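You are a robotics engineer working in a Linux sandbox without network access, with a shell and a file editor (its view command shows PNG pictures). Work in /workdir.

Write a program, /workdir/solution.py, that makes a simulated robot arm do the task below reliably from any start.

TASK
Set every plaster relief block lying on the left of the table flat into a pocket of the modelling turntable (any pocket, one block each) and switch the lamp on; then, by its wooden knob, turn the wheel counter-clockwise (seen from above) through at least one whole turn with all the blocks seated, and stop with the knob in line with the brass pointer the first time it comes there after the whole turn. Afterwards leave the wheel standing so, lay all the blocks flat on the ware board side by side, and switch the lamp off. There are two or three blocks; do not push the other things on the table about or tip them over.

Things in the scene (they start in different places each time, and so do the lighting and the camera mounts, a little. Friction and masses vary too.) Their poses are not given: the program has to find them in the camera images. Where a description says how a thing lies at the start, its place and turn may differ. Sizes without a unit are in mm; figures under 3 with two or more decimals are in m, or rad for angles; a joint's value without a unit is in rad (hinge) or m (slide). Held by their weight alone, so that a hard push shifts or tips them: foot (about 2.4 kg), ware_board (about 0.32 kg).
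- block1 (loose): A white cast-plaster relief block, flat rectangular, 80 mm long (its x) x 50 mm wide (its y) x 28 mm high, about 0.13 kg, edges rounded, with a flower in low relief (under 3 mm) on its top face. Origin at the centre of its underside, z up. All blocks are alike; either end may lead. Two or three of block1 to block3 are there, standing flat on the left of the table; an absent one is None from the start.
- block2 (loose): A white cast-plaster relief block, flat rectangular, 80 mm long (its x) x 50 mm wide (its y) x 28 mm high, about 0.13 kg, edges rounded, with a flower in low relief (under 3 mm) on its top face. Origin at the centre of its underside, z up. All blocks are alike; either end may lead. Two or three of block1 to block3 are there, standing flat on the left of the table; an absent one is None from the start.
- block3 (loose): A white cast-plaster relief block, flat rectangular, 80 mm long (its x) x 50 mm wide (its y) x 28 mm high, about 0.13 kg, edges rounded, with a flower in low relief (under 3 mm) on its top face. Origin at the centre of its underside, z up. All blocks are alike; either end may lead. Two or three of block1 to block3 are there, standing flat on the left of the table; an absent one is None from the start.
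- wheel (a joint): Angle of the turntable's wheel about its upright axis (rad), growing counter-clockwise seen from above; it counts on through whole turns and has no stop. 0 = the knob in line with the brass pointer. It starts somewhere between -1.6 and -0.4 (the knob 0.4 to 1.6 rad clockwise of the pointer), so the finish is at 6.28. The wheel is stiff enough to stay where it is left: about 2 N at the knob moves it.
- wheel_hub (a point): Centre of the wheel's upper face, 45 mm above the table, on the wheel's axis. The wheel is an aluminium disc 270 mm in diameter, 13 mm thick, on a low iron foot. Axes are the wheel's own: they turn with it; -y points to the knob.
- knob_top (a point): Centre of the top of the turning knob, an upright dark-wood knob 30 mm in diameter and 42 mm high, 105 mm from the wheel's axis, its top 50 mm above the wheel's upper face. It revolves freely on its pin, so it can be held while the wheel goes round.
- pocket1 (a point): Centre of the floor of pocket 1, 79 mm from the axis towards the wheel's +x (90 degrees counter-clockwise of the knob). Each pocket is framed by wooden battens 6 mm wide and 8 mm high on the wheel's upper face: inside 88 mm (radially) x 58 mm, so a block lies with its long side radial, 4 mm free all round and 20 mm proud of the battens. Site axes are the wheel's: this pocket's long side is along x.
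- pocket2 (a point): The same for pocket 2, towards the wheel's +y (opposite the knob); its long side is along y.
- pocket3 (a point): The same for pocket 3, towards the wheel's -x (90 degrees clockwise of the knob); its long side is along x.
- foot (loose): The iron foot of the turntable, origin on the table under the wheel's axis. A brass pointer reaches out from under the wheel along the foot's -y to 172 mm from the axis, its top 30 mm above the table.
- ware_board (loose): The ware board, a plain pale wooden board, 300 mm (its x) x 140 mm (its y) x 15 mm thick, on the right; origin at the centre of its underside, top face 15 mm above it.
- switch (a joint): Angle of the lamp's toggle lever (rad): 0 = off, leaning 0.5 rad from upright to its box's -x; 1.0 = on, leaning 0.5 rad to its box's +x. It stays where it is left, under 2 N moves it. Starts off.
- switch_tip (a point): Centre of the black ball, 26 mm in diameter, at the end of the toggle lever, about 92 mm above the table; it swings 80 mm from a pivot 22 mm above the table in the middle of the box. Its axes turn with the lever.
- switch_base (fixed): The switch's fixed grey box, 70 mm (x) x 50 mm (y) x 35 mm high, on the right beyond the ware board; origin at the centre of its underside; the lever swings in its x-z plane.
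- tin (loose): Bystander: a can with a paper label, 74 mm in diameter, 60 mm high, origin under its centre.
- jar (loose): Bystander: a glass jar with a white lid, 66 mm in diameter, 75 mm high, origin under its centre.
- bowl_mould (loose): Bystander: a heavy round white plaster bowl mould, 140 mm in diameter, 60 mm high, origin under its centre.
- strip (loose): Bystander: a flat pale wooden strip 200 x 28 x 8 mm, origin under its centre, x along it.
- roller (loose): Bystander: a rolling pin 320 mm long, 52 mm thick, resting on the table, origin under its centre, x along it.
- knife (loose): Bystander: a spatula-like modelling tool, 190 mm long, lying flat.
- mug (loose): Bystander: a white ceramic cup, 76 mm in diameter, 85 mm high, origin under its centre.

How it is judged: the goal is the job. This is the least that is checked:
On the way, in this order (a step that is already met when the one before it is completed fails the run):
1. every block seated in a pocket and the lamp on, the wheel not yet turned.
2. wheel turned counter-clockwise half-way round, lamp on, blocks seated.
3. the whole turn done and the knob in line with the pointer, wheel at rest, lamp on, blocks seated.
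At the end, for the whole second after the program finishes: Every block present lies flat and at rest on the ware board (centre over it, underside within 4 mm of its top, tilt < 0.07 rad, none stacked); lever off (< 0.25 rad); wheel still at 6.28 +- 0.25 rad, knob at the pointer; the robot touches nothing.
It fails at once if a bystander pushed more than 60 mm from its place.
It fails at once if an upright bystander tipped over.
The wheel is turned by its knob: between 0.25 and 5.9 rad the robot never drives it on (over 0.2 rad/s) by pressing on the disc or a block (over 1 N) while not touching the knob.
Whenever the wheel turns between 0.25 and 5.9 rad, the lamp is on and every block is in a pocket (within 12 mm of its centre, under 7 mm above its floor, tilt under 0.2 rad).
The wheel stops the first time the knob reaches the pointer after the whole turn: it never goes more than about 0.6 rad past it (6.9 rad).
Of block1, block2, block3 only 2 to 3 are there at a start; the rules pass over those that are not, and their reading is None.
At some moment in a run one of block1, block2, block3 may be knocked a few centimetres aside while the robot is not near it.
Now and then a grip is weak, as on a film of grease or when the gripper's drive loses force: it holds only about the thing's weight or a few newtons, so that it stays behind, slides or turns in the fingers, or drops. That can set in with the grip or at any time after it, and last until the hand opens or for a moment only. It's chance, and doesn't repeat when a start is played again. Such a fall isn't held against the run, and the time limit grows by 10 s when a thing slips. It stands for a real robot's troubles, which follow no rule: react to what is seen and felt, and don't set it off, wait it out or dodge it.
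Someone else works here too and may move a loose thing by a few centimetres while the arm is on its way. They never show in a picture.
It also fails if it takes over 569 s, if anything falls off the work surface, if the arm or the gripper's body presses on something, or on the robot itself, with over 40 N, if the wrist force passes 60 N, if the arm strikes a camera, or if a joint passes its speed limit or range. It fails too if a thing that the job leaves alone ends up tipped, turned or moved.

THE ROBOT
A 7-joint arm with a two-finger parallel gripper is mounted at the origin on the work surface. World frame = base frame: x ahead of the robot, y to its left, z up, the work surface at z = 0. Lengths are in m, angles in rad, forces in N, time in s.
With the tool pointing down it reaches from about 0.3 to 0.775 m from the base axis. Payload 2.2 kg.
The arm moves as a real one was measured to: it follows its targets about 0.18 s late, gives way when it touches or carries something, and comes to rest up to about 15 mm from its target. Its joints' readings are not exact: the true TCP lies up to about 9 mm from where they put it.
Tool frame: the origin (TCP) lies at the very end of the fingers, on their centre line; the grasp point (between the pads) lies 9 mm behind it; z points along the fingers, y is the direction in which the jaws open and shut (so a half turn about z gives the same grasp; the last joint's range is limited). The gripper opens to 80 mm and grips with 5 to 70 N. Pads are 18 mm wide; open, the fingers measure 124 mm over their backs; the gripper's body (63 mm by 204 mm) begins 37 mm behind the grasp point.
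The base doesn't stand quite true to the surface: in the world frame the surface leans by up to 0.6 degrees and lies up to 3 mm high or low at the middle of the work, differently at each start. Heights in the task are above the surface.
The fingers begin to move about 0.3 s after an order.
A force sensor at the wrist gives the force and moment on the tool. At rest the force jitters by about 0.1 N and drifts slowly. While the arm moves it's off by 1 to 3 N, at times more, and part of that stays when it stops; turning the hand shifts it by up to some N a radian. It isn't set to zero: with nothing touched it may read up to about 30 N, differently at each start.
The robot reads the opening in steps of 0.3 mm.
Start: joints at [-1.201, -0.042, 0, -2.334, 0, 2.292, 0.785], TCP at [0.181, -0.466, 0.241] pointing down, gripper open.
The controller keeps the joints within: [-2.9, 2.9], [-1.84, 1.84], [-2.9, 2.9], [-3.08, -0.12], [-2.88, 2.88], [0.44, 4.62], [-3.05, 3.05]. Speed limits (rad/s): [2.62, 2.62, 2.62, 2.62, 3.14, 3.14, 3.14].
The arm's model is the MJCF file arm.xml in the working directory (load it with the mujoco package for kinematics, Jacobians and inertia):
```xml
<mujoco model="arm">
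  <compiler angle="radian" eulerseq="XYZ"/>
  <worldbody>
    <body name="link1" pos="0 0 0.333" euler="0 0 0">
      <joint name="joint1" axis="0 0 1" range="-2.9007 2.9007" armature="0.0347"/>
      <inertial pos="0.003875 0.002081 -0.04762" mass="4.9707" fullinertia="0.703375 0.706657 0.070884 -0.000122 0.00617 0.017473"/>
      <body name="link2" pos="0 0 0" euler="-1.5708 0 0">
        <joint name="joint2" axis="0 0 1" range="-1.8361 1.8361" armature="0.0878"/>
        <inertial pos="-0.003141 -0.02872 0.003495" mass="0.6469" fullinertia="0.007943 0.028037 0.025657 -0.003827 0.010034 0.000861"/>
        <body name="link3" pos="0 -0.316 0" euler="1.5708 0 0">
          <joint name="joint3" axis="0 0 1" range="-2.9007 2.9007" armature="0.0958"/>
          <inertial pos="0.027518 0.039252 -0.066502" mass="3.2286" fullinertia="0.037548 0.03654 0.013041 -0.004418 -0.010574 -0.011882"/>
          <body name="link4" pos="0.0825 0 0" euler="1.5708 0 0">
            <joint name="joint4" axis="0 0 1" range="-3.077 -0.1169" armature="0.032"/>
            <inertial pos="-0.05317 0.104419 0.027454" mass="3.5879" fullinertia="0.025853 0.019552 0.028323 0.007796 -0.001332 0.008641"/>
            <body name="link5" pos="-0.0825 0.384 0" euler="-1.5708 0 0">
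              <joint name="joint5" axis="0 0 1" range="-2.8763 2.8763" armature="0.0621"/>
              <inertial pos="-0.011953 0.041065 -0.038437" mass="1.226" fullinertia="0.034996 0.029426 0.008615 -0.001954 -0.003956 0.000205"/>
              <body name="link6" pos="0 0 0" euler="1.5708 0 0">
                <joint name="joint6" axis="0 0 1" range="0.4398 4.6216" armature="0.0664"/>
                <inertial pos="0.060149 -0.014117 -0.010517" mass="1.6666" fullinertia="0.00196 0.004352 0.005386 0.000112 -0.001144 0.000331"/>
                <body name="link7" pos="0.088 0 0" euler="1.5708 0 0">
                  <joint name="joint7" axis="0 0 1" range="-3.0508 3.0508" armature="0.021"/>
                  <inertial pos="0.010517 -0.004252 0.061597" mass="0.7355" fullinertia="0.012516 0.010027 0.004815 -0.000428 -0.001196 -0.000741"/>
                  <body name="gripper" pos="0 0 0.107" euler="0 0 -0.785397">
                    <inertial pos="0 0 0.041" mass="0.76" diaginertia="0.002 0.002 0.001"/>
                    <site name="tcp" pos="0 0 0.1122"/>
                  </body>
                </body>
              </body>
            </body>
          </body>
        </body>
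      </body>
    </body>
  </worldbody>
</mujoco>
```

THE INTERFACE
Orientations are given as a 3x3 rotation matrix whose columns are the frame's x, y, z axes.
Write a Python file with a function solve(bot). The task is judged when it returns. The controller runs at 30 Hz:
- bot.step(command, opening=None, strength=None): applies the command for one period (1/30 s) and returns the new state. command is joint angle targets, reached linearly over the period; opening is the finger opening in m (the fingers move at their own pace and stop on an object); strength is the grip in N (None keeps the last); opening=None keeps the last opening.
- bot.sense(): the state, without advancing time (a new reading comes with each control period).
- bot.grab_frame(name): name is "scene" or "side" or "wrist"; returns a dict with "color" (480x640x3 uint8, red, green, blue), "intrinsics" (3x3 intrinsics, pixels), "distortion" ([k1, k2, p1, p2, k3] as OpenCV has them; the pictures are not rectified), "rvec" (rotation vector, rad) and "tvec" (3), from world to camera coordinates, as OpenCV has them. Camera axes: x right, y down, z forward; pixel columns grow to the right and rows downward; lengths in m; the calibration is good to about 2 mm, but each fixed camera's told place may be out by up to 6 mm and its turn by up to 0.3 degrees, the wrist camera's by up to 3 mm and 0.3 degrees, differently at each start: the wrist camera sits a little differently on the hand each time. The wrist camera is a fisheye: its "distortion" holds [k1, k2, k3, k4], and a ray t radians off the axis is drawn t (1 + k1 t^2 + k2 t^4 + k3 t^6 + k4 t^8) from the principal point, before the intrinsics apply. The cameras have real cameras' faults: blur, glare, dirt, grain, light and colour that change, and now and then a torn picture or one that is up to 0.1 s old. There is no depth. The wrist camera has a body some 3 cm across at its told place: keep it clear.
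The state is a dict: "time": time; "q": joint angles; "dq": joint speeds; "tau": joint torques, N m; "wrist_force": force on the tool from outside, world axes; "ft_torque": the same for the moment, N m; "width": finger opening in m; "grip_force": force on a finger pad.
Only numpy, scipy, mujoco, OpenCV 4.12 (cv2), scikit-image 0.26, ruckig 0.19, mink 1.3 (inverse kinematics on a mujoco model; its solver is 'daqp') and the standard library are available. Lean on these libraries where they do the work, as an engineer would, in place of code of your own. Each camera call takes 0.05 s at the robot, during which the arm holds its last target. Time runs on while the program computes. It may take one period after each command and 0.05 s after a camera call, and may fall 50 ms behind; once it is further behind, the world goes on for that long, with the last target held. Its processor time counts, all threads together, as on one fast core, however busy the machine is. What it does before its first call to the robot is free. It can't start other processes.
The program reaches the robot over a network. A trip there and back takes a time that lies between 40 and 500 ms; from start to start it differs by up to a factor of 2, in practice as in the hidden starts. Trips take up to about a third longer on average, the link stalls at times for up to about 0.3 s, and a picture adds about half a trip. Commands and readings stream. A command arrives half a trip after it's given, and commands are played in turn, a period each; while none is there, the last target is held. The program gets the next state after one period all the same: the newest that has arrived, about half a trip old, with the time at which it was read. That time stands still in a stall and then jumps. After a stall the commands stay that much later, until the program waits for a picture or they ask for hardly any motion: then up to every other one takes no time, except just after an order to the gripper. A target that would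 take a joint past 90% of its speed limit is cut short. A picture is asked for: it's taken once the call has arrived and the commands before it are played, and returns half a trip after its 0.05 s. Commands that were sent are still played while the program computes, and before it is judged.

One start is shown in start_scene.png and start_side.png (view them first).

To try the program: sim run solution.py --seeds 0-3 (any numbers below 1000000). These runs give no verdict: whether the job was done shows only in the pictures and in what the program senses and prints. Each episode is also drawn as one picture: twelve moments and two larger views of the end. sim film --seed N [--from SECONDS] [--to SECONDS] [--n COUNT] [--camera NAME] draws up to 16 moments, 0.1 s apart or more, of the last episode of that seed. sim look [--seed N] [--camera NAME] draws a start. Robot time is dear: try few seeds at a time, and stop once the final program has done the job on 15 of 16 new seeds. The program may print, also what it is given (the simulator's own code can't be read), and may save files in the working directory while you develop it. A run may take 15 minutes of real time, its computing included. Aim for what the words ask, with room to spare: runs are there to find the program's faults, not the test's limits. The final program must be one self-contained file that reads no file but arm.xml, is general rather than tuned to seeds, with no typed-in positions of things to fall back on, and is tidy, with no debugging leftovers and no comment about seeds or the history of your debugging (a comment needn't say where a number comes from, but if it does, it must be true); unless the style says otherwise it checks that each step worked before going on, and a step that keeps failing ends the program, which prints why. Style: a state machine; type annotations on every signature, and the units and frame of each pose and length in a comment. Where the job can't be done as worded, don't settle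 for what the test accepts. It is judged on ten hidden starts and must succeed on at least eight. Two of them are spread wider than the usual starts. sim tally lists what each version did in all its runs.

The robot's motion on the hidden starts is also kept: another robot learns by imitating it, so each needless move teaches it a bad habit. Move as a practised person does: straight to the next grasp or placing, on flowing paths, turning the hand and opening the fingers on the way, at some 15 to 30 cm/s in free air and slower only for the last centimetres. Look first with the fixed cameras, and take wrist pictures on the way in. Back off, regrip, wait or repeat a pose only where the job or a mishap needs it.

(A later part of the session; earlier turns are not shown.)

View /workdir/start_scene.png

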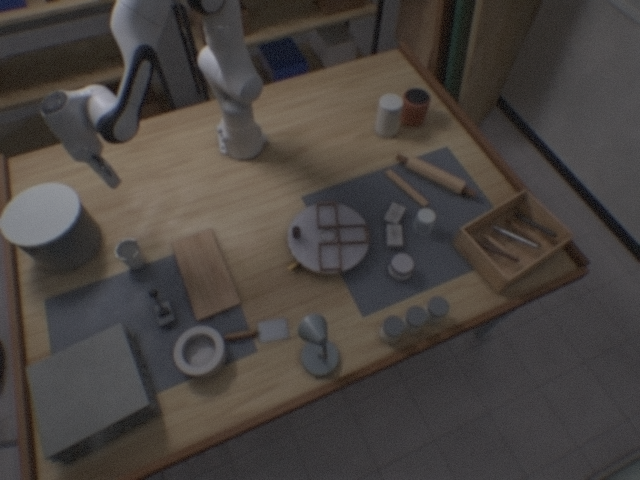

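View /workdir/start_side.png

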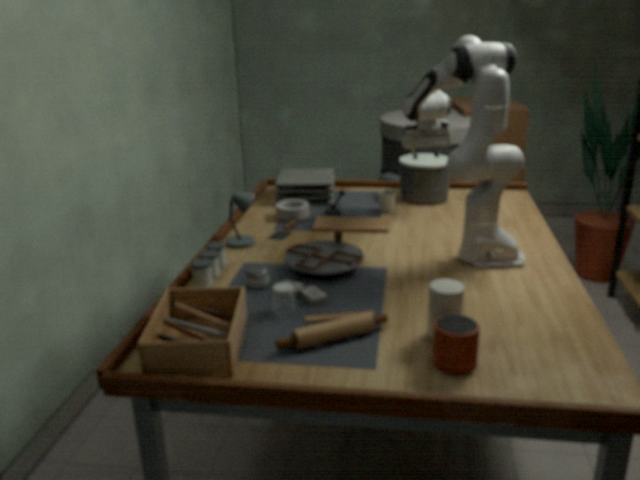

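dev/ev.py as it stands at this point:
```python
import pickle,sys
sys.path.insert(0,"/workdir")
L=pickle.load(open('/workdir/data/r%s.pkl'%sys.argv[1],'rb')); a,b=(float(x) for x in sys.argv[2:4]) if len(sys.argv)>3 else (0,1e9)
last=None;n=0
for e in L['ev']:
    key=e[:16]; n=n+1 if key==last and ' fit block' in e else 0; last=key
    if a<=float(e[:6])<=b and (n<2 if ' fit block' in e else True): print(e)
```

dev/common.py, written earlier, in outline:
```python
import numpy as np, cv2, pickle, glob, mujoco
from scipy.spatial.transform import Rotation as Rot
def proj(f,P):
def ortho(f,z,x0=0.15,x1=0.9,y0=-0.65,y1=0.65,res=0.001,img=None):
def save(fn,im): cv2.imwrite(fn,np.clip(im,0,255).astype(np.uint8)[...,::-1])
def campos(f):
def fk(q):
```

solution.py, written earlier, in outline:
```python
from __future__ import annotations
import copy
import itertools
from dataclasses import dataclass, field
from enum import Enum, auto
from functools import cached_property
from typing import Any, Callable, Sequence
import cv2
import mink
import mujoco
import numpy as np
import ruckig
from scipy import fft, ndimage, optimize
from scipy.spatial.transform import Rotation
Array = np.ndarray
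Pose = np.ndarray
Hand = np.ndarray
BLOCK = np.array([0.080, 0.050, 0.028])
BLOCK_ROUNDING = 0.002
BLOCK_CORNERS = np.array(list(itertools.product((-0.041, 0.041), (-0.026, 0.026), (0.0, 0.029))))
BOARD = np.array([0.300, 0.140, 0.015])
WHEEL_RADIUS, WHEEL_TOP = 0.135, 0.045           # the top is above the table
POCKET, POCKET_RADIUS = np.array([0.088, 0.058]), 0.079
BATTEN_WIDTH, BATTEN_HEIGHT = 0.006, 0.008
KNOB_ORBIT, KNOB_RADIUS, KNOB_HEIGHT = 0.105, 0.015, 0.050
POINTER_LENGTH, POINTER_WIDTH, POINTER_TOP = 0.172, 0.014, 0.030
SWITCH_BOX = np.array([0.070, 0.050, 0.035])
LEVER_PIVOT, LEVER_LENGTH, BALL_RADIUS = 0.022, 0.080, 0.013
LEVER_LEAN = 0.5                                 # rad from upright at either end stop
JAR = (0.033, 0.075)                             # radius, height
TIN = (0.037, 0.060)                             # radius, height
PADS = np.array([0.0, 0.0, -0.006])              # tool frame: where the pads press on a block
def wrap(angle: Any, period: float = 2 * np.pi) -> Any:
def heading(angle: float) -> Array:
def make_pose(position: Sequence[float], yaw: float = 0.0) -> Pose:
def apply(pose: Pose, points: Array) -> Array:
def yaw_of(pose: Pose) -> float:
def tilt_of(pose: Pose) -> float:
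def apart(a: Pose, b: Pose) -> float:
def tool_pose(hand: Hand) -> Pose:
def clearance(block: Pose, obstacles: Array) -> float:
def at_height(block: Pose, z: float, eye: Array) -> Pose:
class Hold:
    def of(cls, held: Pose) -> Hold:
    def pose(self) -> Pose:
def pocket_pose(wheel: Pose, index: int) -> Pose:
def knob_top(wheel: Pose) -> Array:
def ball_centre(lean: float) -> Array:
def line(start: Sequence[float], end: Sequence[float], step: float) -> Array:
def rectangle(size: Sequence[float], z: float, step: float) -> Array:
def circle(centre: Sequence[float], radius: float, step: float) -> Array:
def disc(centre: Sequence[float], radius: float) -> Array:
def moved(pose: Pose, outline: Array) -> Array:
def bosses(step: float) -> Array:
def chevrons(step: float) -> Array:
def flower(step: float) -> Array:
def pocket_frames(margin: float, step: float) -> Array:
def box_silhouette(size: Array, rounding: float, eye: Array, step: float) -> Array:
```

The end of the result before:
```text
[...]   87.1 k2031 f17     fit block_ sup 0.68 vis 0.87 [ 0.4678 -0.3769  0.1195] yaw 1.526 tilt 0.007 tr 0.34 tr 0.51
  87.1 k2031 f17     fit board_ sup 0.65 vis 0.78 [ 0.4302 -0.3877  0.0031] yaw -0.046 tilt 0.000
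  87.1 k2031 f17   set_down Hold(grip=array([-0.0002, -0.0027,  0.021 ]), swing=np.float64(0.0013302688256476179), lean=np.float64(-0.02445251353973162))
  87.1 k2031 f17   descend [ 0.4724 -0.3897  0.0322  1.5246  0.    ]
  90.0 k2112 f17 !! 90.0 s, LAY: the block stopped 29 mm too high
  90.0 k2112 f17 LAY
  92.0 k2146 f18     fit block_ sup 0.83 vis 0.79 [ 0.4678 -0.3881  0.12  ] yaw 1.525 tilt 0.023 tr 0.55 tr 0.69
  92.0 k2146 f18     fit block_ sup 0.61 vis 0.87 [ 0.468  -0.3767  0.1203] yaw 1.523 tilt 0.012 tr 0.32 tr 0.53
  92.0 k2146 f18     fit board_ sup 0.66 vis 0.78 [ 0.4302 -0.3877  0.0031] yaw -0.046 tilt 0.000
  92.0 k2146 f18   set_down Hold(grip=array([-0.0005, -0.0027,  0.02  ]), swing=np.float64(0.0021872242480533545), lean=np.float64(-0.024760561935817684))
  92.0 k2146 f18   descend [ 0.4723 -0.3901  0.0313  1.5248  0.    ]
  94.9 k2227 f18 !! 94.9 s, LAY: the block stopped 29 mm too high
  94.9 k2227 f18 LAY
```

```bash
cd /workdir/dev; sed -n 288,348p p4_job.py; python show.py 506 17 19 21 -q; cp ../pics/a.png ../pics/c.png; python show.py 622 13 15 16 -q; python ev.py 506 78 86
```

View /workdir/pics/c.png

View /workdir/pics/a.png

```text
        """Cost, hand pose and index of the handiest empty pocket for a block held at `yaw` (rad)."""
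        taken = {b.pocket for b in self.blocks if b.place is Place.POCKET}
        options = []
        for index in sorted({0, 1, 2} - taken):
            pocket = pocket_pose(self.wheel, index)
            cost, hand = self.carry_pose(block, pocket, yaw)
            if any(b.place is Place.LOOSE and b is not block and b.pose[2, 3] > pocket[2, 3] - 0.01
                   and apart(b.pose, pocket) < 0.07 for b in self.blocks):
                cost += 100
            options.append((cost + 3 * apart(pocket, block.pose), hand, index))
        return min(options, key=lambda option: option[0])

    def free_slot(self, block: Block) -> Pose:
        """Where a block is to lie: across the board, in a row with the others along its length."""
        others = [b.pose for b in self.blocks if b is not block]
        taken = np.vstack([apply(np.linalg.inv(self.board) @ pose, rectangle(BLOCK, 0.0, 0.01)[:, :3])
                           for pose in others])
        taken = taken[np.abs(taken[:, 1]) < BLOCK[0] / 2 + 0.01, 0]
        laid = sum(b.place is Place.BOARD for b in self.blocks)
        wanted = 0.08 * (laid - (len(self.blocks) - 1) / 2)
        spots = np.arange(-0.115, 0.116, 0.005)
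        gap = np.abs(spots[:, None] - taken).min(axis=1, initial=1.0) - BLOCK[1] / 2
        x = spots[np.argmin(np.abs(spots - wanted) + 30 * np.maximum(0, 0.026 - gap))]
        return self.board @ make_pose([x, 0.0, BOARD[2]], np.pi / 2)

    def grasp_for(self, block: Block, slides: Sequence[float] = SLIDES) -> Grasp:
        """The best grasp of a block, counting the hand's turns there and on to where it goes."""
        def yaw_cost(yaw: float) -> float:
            onward = (self.carry_pose(block, self.free_slot(block), yaw) if self.turned
                      else self.free_pocket(block, yaw))
            return 0.3 * abs(yaw - self.arm.hand[3]) + onward[0]

        return plan_grasp(block.pose, self.obstacles(block), yaw_cost, slides)

    def take(self, block: Block, grasp: Grasp) -> None:
        """Come down round a block and grip it."""
        arm = self.arm
        if not self.descend(grasp.hand, 0.018 if grasp.room > TIGHT else 0.06, grasp.opening):
            raise StepFailed("the hand met something on its way down")
        if not arm.grip(BLOCK_GRIP, BLOCK[1]):
            arm.release(grasp.opening)
            raise StepFailed("the fingers missed the block")
        flat = make_pose(block.pose[:3, 3], yaw_of(block.pose))
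        self.hold = Hold.of(np.linalg.inv(arm.tool()) @ (flat if tilt_of(block.pose) < 0.07 else block.pose))
        self.hold.grip[1] = 0.0  # the pads centre the block
        block.place, arm.load = Place.HAND, np.array([0.0, 0.0, 1.3])

    def draw_from_under_wheel(self, block: Pose) -> None:
        """Slide the gripped block outwards if part of it lies under the wheel's rim."""
        spokes = apply(block, rectangle(BLOCK, 0.0, 0.004)[:, :3])[:, :2] - self.wheel[:2, 3]
        inmost = min(spokes, key=np.linalg.norm)
        if np.linalg.norm(inmost) < WHEEL_RADIUS + 0.002:
            outwards = inmost * ((WHEEL_RADIUS + 0.012) / np.linalg.norm(inmost) - 1)
            self.arm.move([Leg(self.arm.hand + [*outwards, 0, 0, 0], slow=0.05)])

    def look_while_holding(self) -> View:
        """A wrist picture that also updates the held block's pose in the hand, and then hides it."""
        arm = self.arm
        view = arm.look(holding=True)
        if not arm.holds(BLOCK[1]):  # it fell somewhere between the last reading on the way and here
            self.current.pose[:2, 3] = (self.current.pose[:2, 3] + arm.hand[:2]) / 2
  79.9 k1940 f16   grip True w 0.0496 f 45.0 err [-0.1  0.5 -0.7]
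  79.9 k1940 f16   angle 6.257
  79.9 k1940 f16 LAY
  83.2 k2013 f17     fit block_ sup 0.82 vis 0.79 [ 0.3378 -0.2734  0.1155] yaw 1.469 tilt 0.015 tr 0.45 tr 0.63
  83.2 k2013 f17     fit block_ sup 0.75 vis 0.87 [ 0.3386 -0.2615  0.1156] yaw 1.469 tilt 0.037 tr 0.30 tr 0.36
  83.2 k2013 f17     fit board_ sup 0.56 vis 0.59 [ 0.4192 -0.2839  0.0022] yaw -0.109 tilt 0.000
  83.2 k2013 f17   set_down Hold(grip=array([-0.0012, -0.002 ,  0.0204]), swing=np.float64(-0.002052626136909189), lean=np.float64(-0.018055909611218682))
  83.2 k2013 f17   descend [ 0.3412 -0.2766  0.0306  1.4617  0.    ]
  85.5 k2074 f17   rest err [ 1.6 -1.   9.3]
  85.5 k2074 f17 PICK
```

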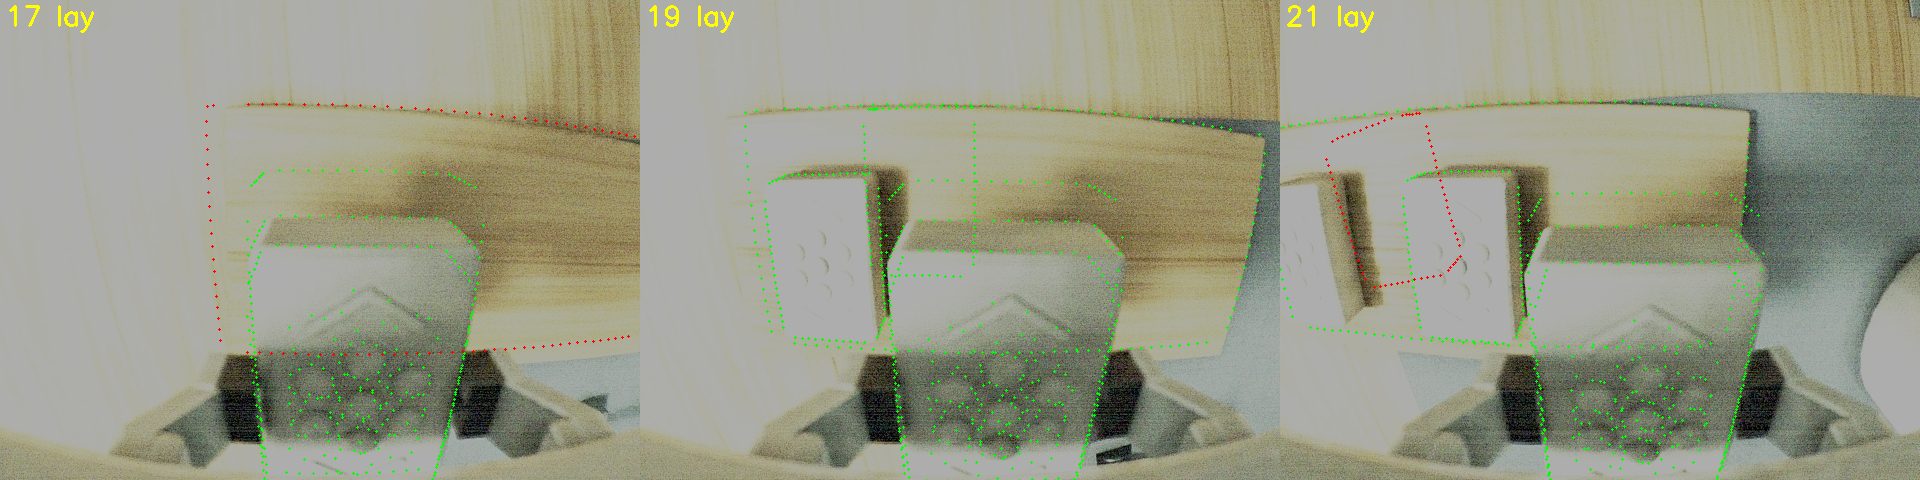

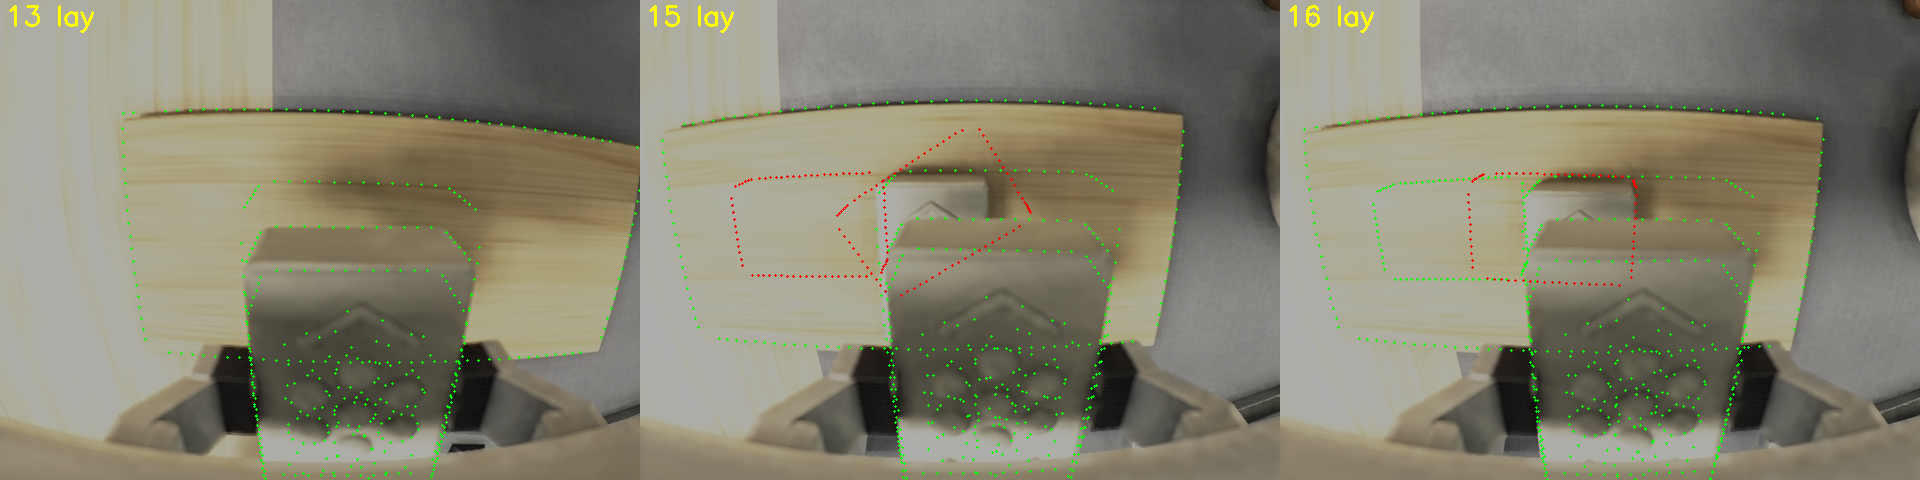

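```bash
cd /workdir/dev; cat replay.py rec.py; ls ../data/r*.pkl | wc -l; for f in ../data/r*.pkl; do s=$(basename $f .pkl); s=${s#r}; echo "== $s $(python ev.py $s | awk '/ LAY$/{l=1} /PICK$|SWITCH$/{l=0} l&&/fit board/{b=$0; sub(/.*\[/,"",b); sub(/\].*/,"",b); n=split(b,a," "); z=a[n]} l&&/rest err/{e=$0; sub(/.*\[/,"",e); sub(/\].*/,"",e); n=split(e,a," "); printf "z %s err %s | ", z, a[n]}')"; done
```

```text
# re-run the recorded perception calls with the current code
from common import *
import sys,time; sys.path.insert(0,'/workdir'); import solution as S
np.set_printoptions(precision=4,suppress=True)
names=sys.argv[1].split(','); line=[]
of=S.fit
def nf(*a,**k):
    x=of(*a,**k); line.append('[sup %.2f vis %.2f]'%(x.support,x.visible)); return x
S.fit=nf
ot=S.trace
def tr(v,o,p):
    x=ot(v,o,p)
    if o[0,2]>-0.014 or len(o)>90: line.append('%.2f'%x)
    return x
S.trace=tr
def sh(x):
    if isinstance(x,list): return [sh(a) for a in x]
    if isinstance(x,np.ndarray): return '%s y%.3f t%.3f'%(x[:3,3],S.yaw_of(x),S.tilt_of(x))
    return x
for s in sys.argv[2:]:
    L=pickle.load(open('/workdir/data/r%s.pkl'%s,'rb'))
    for i,f in enumerate(L['f']):
        for n,a,clear in f['calls']:
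            if n in names:
                v=S.View(f,0.8); v.clear=clear; line.clear(); t=time.time()
                x=getattr(S,n)(v,*(a if n!="see_held_block" else (a[0],max(0.01,a[1]) if len(a)>1 else 0.01))); print(s,i,n[4:],sh(x),' '.join(line[:9]),len(line),'%.2fs'%(time.time()-t))
import sys,os,time,pickle,traceback,numpy as np
sys.path.insert(0,'/workdir')
import solution as S
np.set_printoptions(precision=4,suppress=True)
class Rec:
    def __init__(s,bot): s.b=bot; s.log=[]; s.f=[]; s.ev=[]; s.arm=None; s.t=0
    def sense(s):
        st=s.b.sense(); s.t=st['time']
        if s.f and 's' not in s.f[-1]: s.f[-1]['s']=st
        return st
    def step(s,q,o=None,g=None):
        st=s.b.step(q,o,g); s.t=st['time']; s.log.append((q.copy(),s.arm.hand.copy(),st,s.arm.solver.q.copy(),o)); return st
    def grab_frame(s,n):
        f=s.b.grab_frame(n); s.f.append(dict(f,name=n,k=len(s.log),tag=s.tag,fits=[],calls=[])); return f
def solve(bot):
    r=Rec(bot); r.tag=''
    def note(x): r.ev.append('%6.1f k%4d f%2d %s'%(r.t,len(r.log),len(r.f)-1,x))
    of=S.fit
    def nf(view,sil,*a,**k):
        x=of(view,sil,*a,**k); r.f[-1]['fits'].append((sil.__name__,x.pose,x.support)); note('    fit %s sup %.2f vis %.2f %s yaw %.3f tilt %.3f'%(sil.__name__[:6],x.support,x.visible,x.pose[:3,3],S.yaw_of(x.pose),S.tilt_of(x.pose))); return x
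    S.fit=nf
    def wrapf(n,show):
        o=getattr(S,n)
        def g(*a,**k):
            x=o(*a,**k); r.f[-1]['calls'].append((n,a[1:],a[0].clear.copy() if n!='trace' else None))
            if show: note('    %s %s'%(n,show(x)))
            return x
        setattr(S,n,g)
    ot=S.trace
    def tr(v,o,p):
        x=ot(v,o,p)
        if o[0,2]>-0.014 or len(o)>90: r.ev[-1]+=' tr %.2f'%x
        return x
    S.trace=tr
    wrapf('see_pointer',str); wrapf('see_lever',str); wrapf('see_upright',lambda x:None if x is None else x[:3,3]); wrapf('survey_blocks',lambda x:[p[:2,3] for p in x])
    for n in ('see_blocks','see_wheel','see_board','see_switch','see_held_block'): wrapf(n,None)
    def wrapm(n):
        o=getattr(S.Job,n)
        def g(self,*a,**k):
            if n=='descend': note('  descend %s'%a[0])
            elif n=='set_down': note('  set_down %s'%self.hold)
            else: r.tag=n; note(n.upper())
            x=o(self,*a,**k)
            if n=='set_down': note('  rest err %s'%(1e3*(self.arm.tool()[:3,3]-self.arm.hand[:3])).round(1))
            if n in('turn','pick') and self.angle is not None: note('  angle %.3f'%self.angle)
            return x
        setattr(S.Job,n,g)
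    for n in 'survey pick push seat switch turn lay search review descend set_down'.split(): wrapm(n)
    opg=S.plan_grasp
    def pg(*a):
        x=opg(*a)
        if x.room<0.0085: note('  tight room %.4f %s'%(x.room,x.hand))
        return x
    S.plan_grasp=pg
    og=S.Arm.grip
    def grip(self,*a):
        x=og(self,*a); note('  grip %s w %.4f f %.1f err %s'%(x,self.state['width'],self.state['grip_force'],(1e3*(self.tool()[:3,3]-self.hand[:3])).round(1))); return x
    S.Arm.grip=grip
    S.print=lambda x:(print(x),note('!! '+x))
    arm=S.Arm(r); r.arm=arm; job=S.Job(arm)
    try: job.run()
    except Exception: traceback.print_exc(file=sys.stdout)
    finally:
        try: r.tag='end'; r.grab_frame('scene'); r.grab_frame('side')
        except BaseException: pass
        fn='data/tmp_%d.pkl'%time.time_ns(); print('SAVED',fn); pickle.dump({'log':r.log,'f':r.f,'ev':r.ev},open(fn,'wb'))
19
== 100 z 0.0055 err -0.6 | z 0.0067 err 0.2 | 
== 101 z 0.0011 err 3.1 | 
== 102 z -0.0011 err -0.2 | z -0.0033 err 2. | 
== 103 z 0.0019 err 0.6 | z -0.0001 err 0.3 | z 0.001 err 0.8 | 
== 104 z 0.003 err 0.4 | z 0.0027 err 1.4 | 
== 105 z 0.0076 err 2.1 | z 0.008 err 2. | 
== 106 z 0.0018 err 0.7 | 
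== 107 z 0.0026 err 1.9 | 
== 13 z 0.0069 err 0.2 | z 0.0049 err 1. | z 0.0047 err 1.8 | 
== 14 z 0.0073 err -0.4 | z 0.0059 err 1. | z 0.0067 err 2.1 | 
== 17 z 0.0039 err 0.4 | z 0.0036 err 1.4 | z 0.0031 err 2.8 | 
== 20 z 0.008 err 0.1 | z 0.007 err 1.3 | z 0.0049 err 5.1 | 
== 26 z 0.0059 err -0. | z 0.006 err -0.2 | 
== 402 z 0.0074 err 0.1 | z 0.0081 err 0.9 | 
== 5 z -0.0008 err 0.3 | z 0.0016 err -0.6 | z -0.0022 err 2.8 | 
== 506 z 0.0022 err 9.3 | z 0.0019 err 8.6 | 
== 622 z 0.0054 err 1.2 | 
== 7 z 0.0033 err -0.3 | z 0.0008 err 3.1 | 
== 9 z 0.0074 err 0.5 | z 0.0053 err 2.4 | z 0.006 err 2.4 |
```

```bash
cd /workdir/dev; for f in ../data/r*.pkl; do s=$(basename $f .pkl); s=${s#r}; echo "== $s $(python ev.py $s | awk '/ SEAT$/{l=1} /PICK$|SWITCH$/{l=0} l&&/rest err/{e=$0; sub(/.*\[/,"",e); sub(/\].*/,"",e); n=split(e,a," "); printf "%s | ", a[n]} l&&/too high/{printf "HIGH "}')"; done; python show.py 622 9 10 11 -q; cat ptr.py
```

View /workdir/pics/a.png

```text
== 100 -0.9 | HIGH -0.7 | 
== 101 -0.8 | 1.5 | 
== 102 -1.7 | 3.2 | 
== 103 -1.4 | -0.3 | 3.5 | 
== 104 1.4 | -0.4 | 2.5 | 
== 105 -0.7 | 1.1 | 
== 106 2.9 | 
== 107 0.9 | 
== 13 HIGH 0. | -1.8 | 1.2 | 5.8 | 
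== 14 -0.4 | 1.8 | 2.9 | 
== 17 1.6 | -0.5 | 5.9 | 
== 20 -1. | 0.9 | 1.9 | 
== 26 -0.6 | 1.9 | 
== 402 2.6 | 0.8 | 
== 5 1.4 | -2.4 | 2. | 
== 506 2.4 | -0. | 4.2 | 
== 622 -0.5 | 2. | 
== 7 -0.3 | -1.6 | 
== 9 2.6 | -0.5 | 1.4 | 
from common import *
import sys; sys.path.insert(0,'/workdir'); import solution as S
for fn in (['/workdir/data/r%s.pkl'%s for s in sys.argv[1:]] or sorted(glob.glob('/workdir/data/r*.pkl'))):
    L=pickle.load(open(fn,'rb'))
    for i,f in enumerate(L['f']):
        for n,a,clear in f['calls']:
            if n=='see_pointer':
                v=S.View(f,.8); v.clear=clear; Y=S.yaw_of(a[0])+np.arange(-3.14,3.14,.01); s,y=S.see_pointer(v,a[0],Y)
                o=S.see_pointer(v,a[0],y+np.arange(.2,6.08,.01)); print(fn[-7:-4],i,'%.2f at %+.3f; next %.2f at %+.2f'%(s,S.wrap(S.yaw_of(a[0])-y),o[0],S.wrap(o[1]-y)))
```

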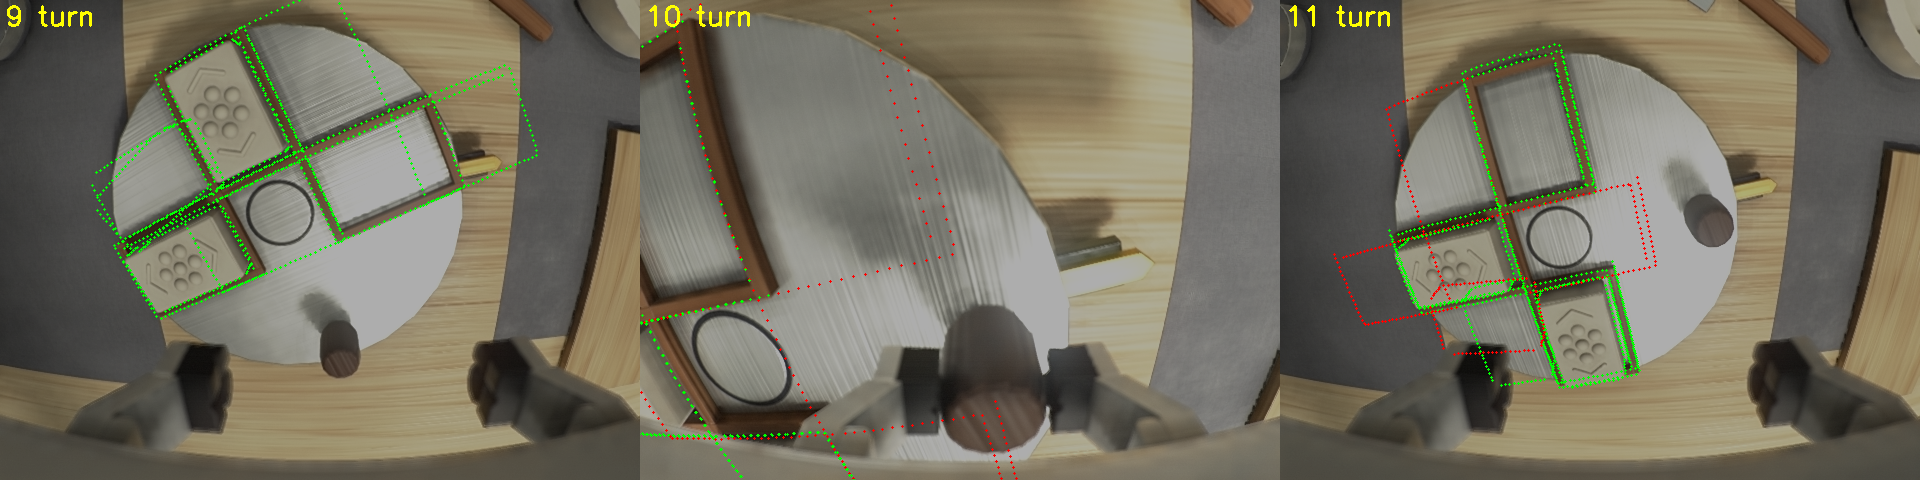

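```bash
cd /workdir/dev; cat > t20.py <<'E'
from common import *
import sys,itertools; sys.path.insert(0,'/workdir'); import solution as S
L=pickle.load(open('/workdir/data/r622.pkl','rb')); f=L['f'][10]
n,a,clear=[c for c in f['calls'] if c[0]=='see_pointer'][0]
v=S.View(f,.8); v.clear=clear; wheel=a[0]; print(wheel[:3,3],S.yaw_of(wheel),a[1][[0,-1]])
z, half, root = S.POINTER_TOP - S.WHEEL_TOP, S.POINTER_WIDTH / 2, S.WHEEL_RADIUS + 0.005
neck = S.POINTER_LENGTH - half
corners = [(-half, -root, z), (-half, -neck, z), (0, -S.POINTER_LENGTH, z), (half, -neck, z),(half, -root, z)]
o=np.vstack([S.line(a, b, 0.001) for a, b in itertools.pairwise(corners)])
im=f['color'].copy()
for y in np.arange(0.06,0.28,0.01):
    p=S.make_pose(wheel[:3,3],y); print('%.2f %.2f %.2f'%(y,S.trace(v,o,p),S.see_pointer(v,wheel,np.array([y]))[0]))
for u in v.project(S.apply(S.make_pose(wheel[:3,3],0.187),o[:,:3])): cv2.circle(im,tuple(np.round(u).astype(int)),0,(255,0,0),-1)
save('/workdir/pics/a.png',cv2.resize(im[180:330,380:560],None,fx=5,fy=5))
E
python t20.py; python ptr.py 402 105 506 622
```

View /workdir/pics/a.png

```text
[ 0.52364084 -0.02393166  0.04811746] 0.19559845500014375 [-5.20070817 -6.39070817]
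0.06 0.20 0.05
0.07 0.29 0.02
0.08 0.40 0.22
0.09 0.33 0.42
0.10 0.39 0.35
0.11 0.42 0.43
0.12 0.18 0.24
0.13 0.03 0.09
0.14 0.08 0.03
0.15 0.13 0.08
0.16 0.41 -0.08
0.17 0.59 0.12
0.18 0.64 0.25
0.19 0.70 0.33
0.20 0.59 0.29
0.21 0.42 0.38
0.22 0.25 -0.23
0.23 0.22 -0.30
0.24 0.16 -0.25
0.25 0.26 0.40
0.26 0.40 0.26
0.27 0.47 0.17
0.28 0.39 0.01
402 9 0.92 at -0.560; next 0.04 at +0.62
402 10 0.16 at -0.460; next 0.08 at +0.21
402 11 0.76 at -1.020; next 0.14 at -0.66
402 12 0.52 at +0.000; next 0.12 at -0.39
105 9 1.12 at -1.140; next 0.10 at +0.20
105 10 0.65 at +0.000; next 0.07 at +0.56
506 14 0.85 at -0.520; next 0.36 at -1.78
506 15 1.15 at -0.020; next 0.30 at +0.23
622 9 1.21 at -1.370; next 0.28 at -0.28
622 10 0.37 at +0.100; next 0.22 at +0.22
622 11 1.16 at +0.000; next 0.31 at -0.27
```

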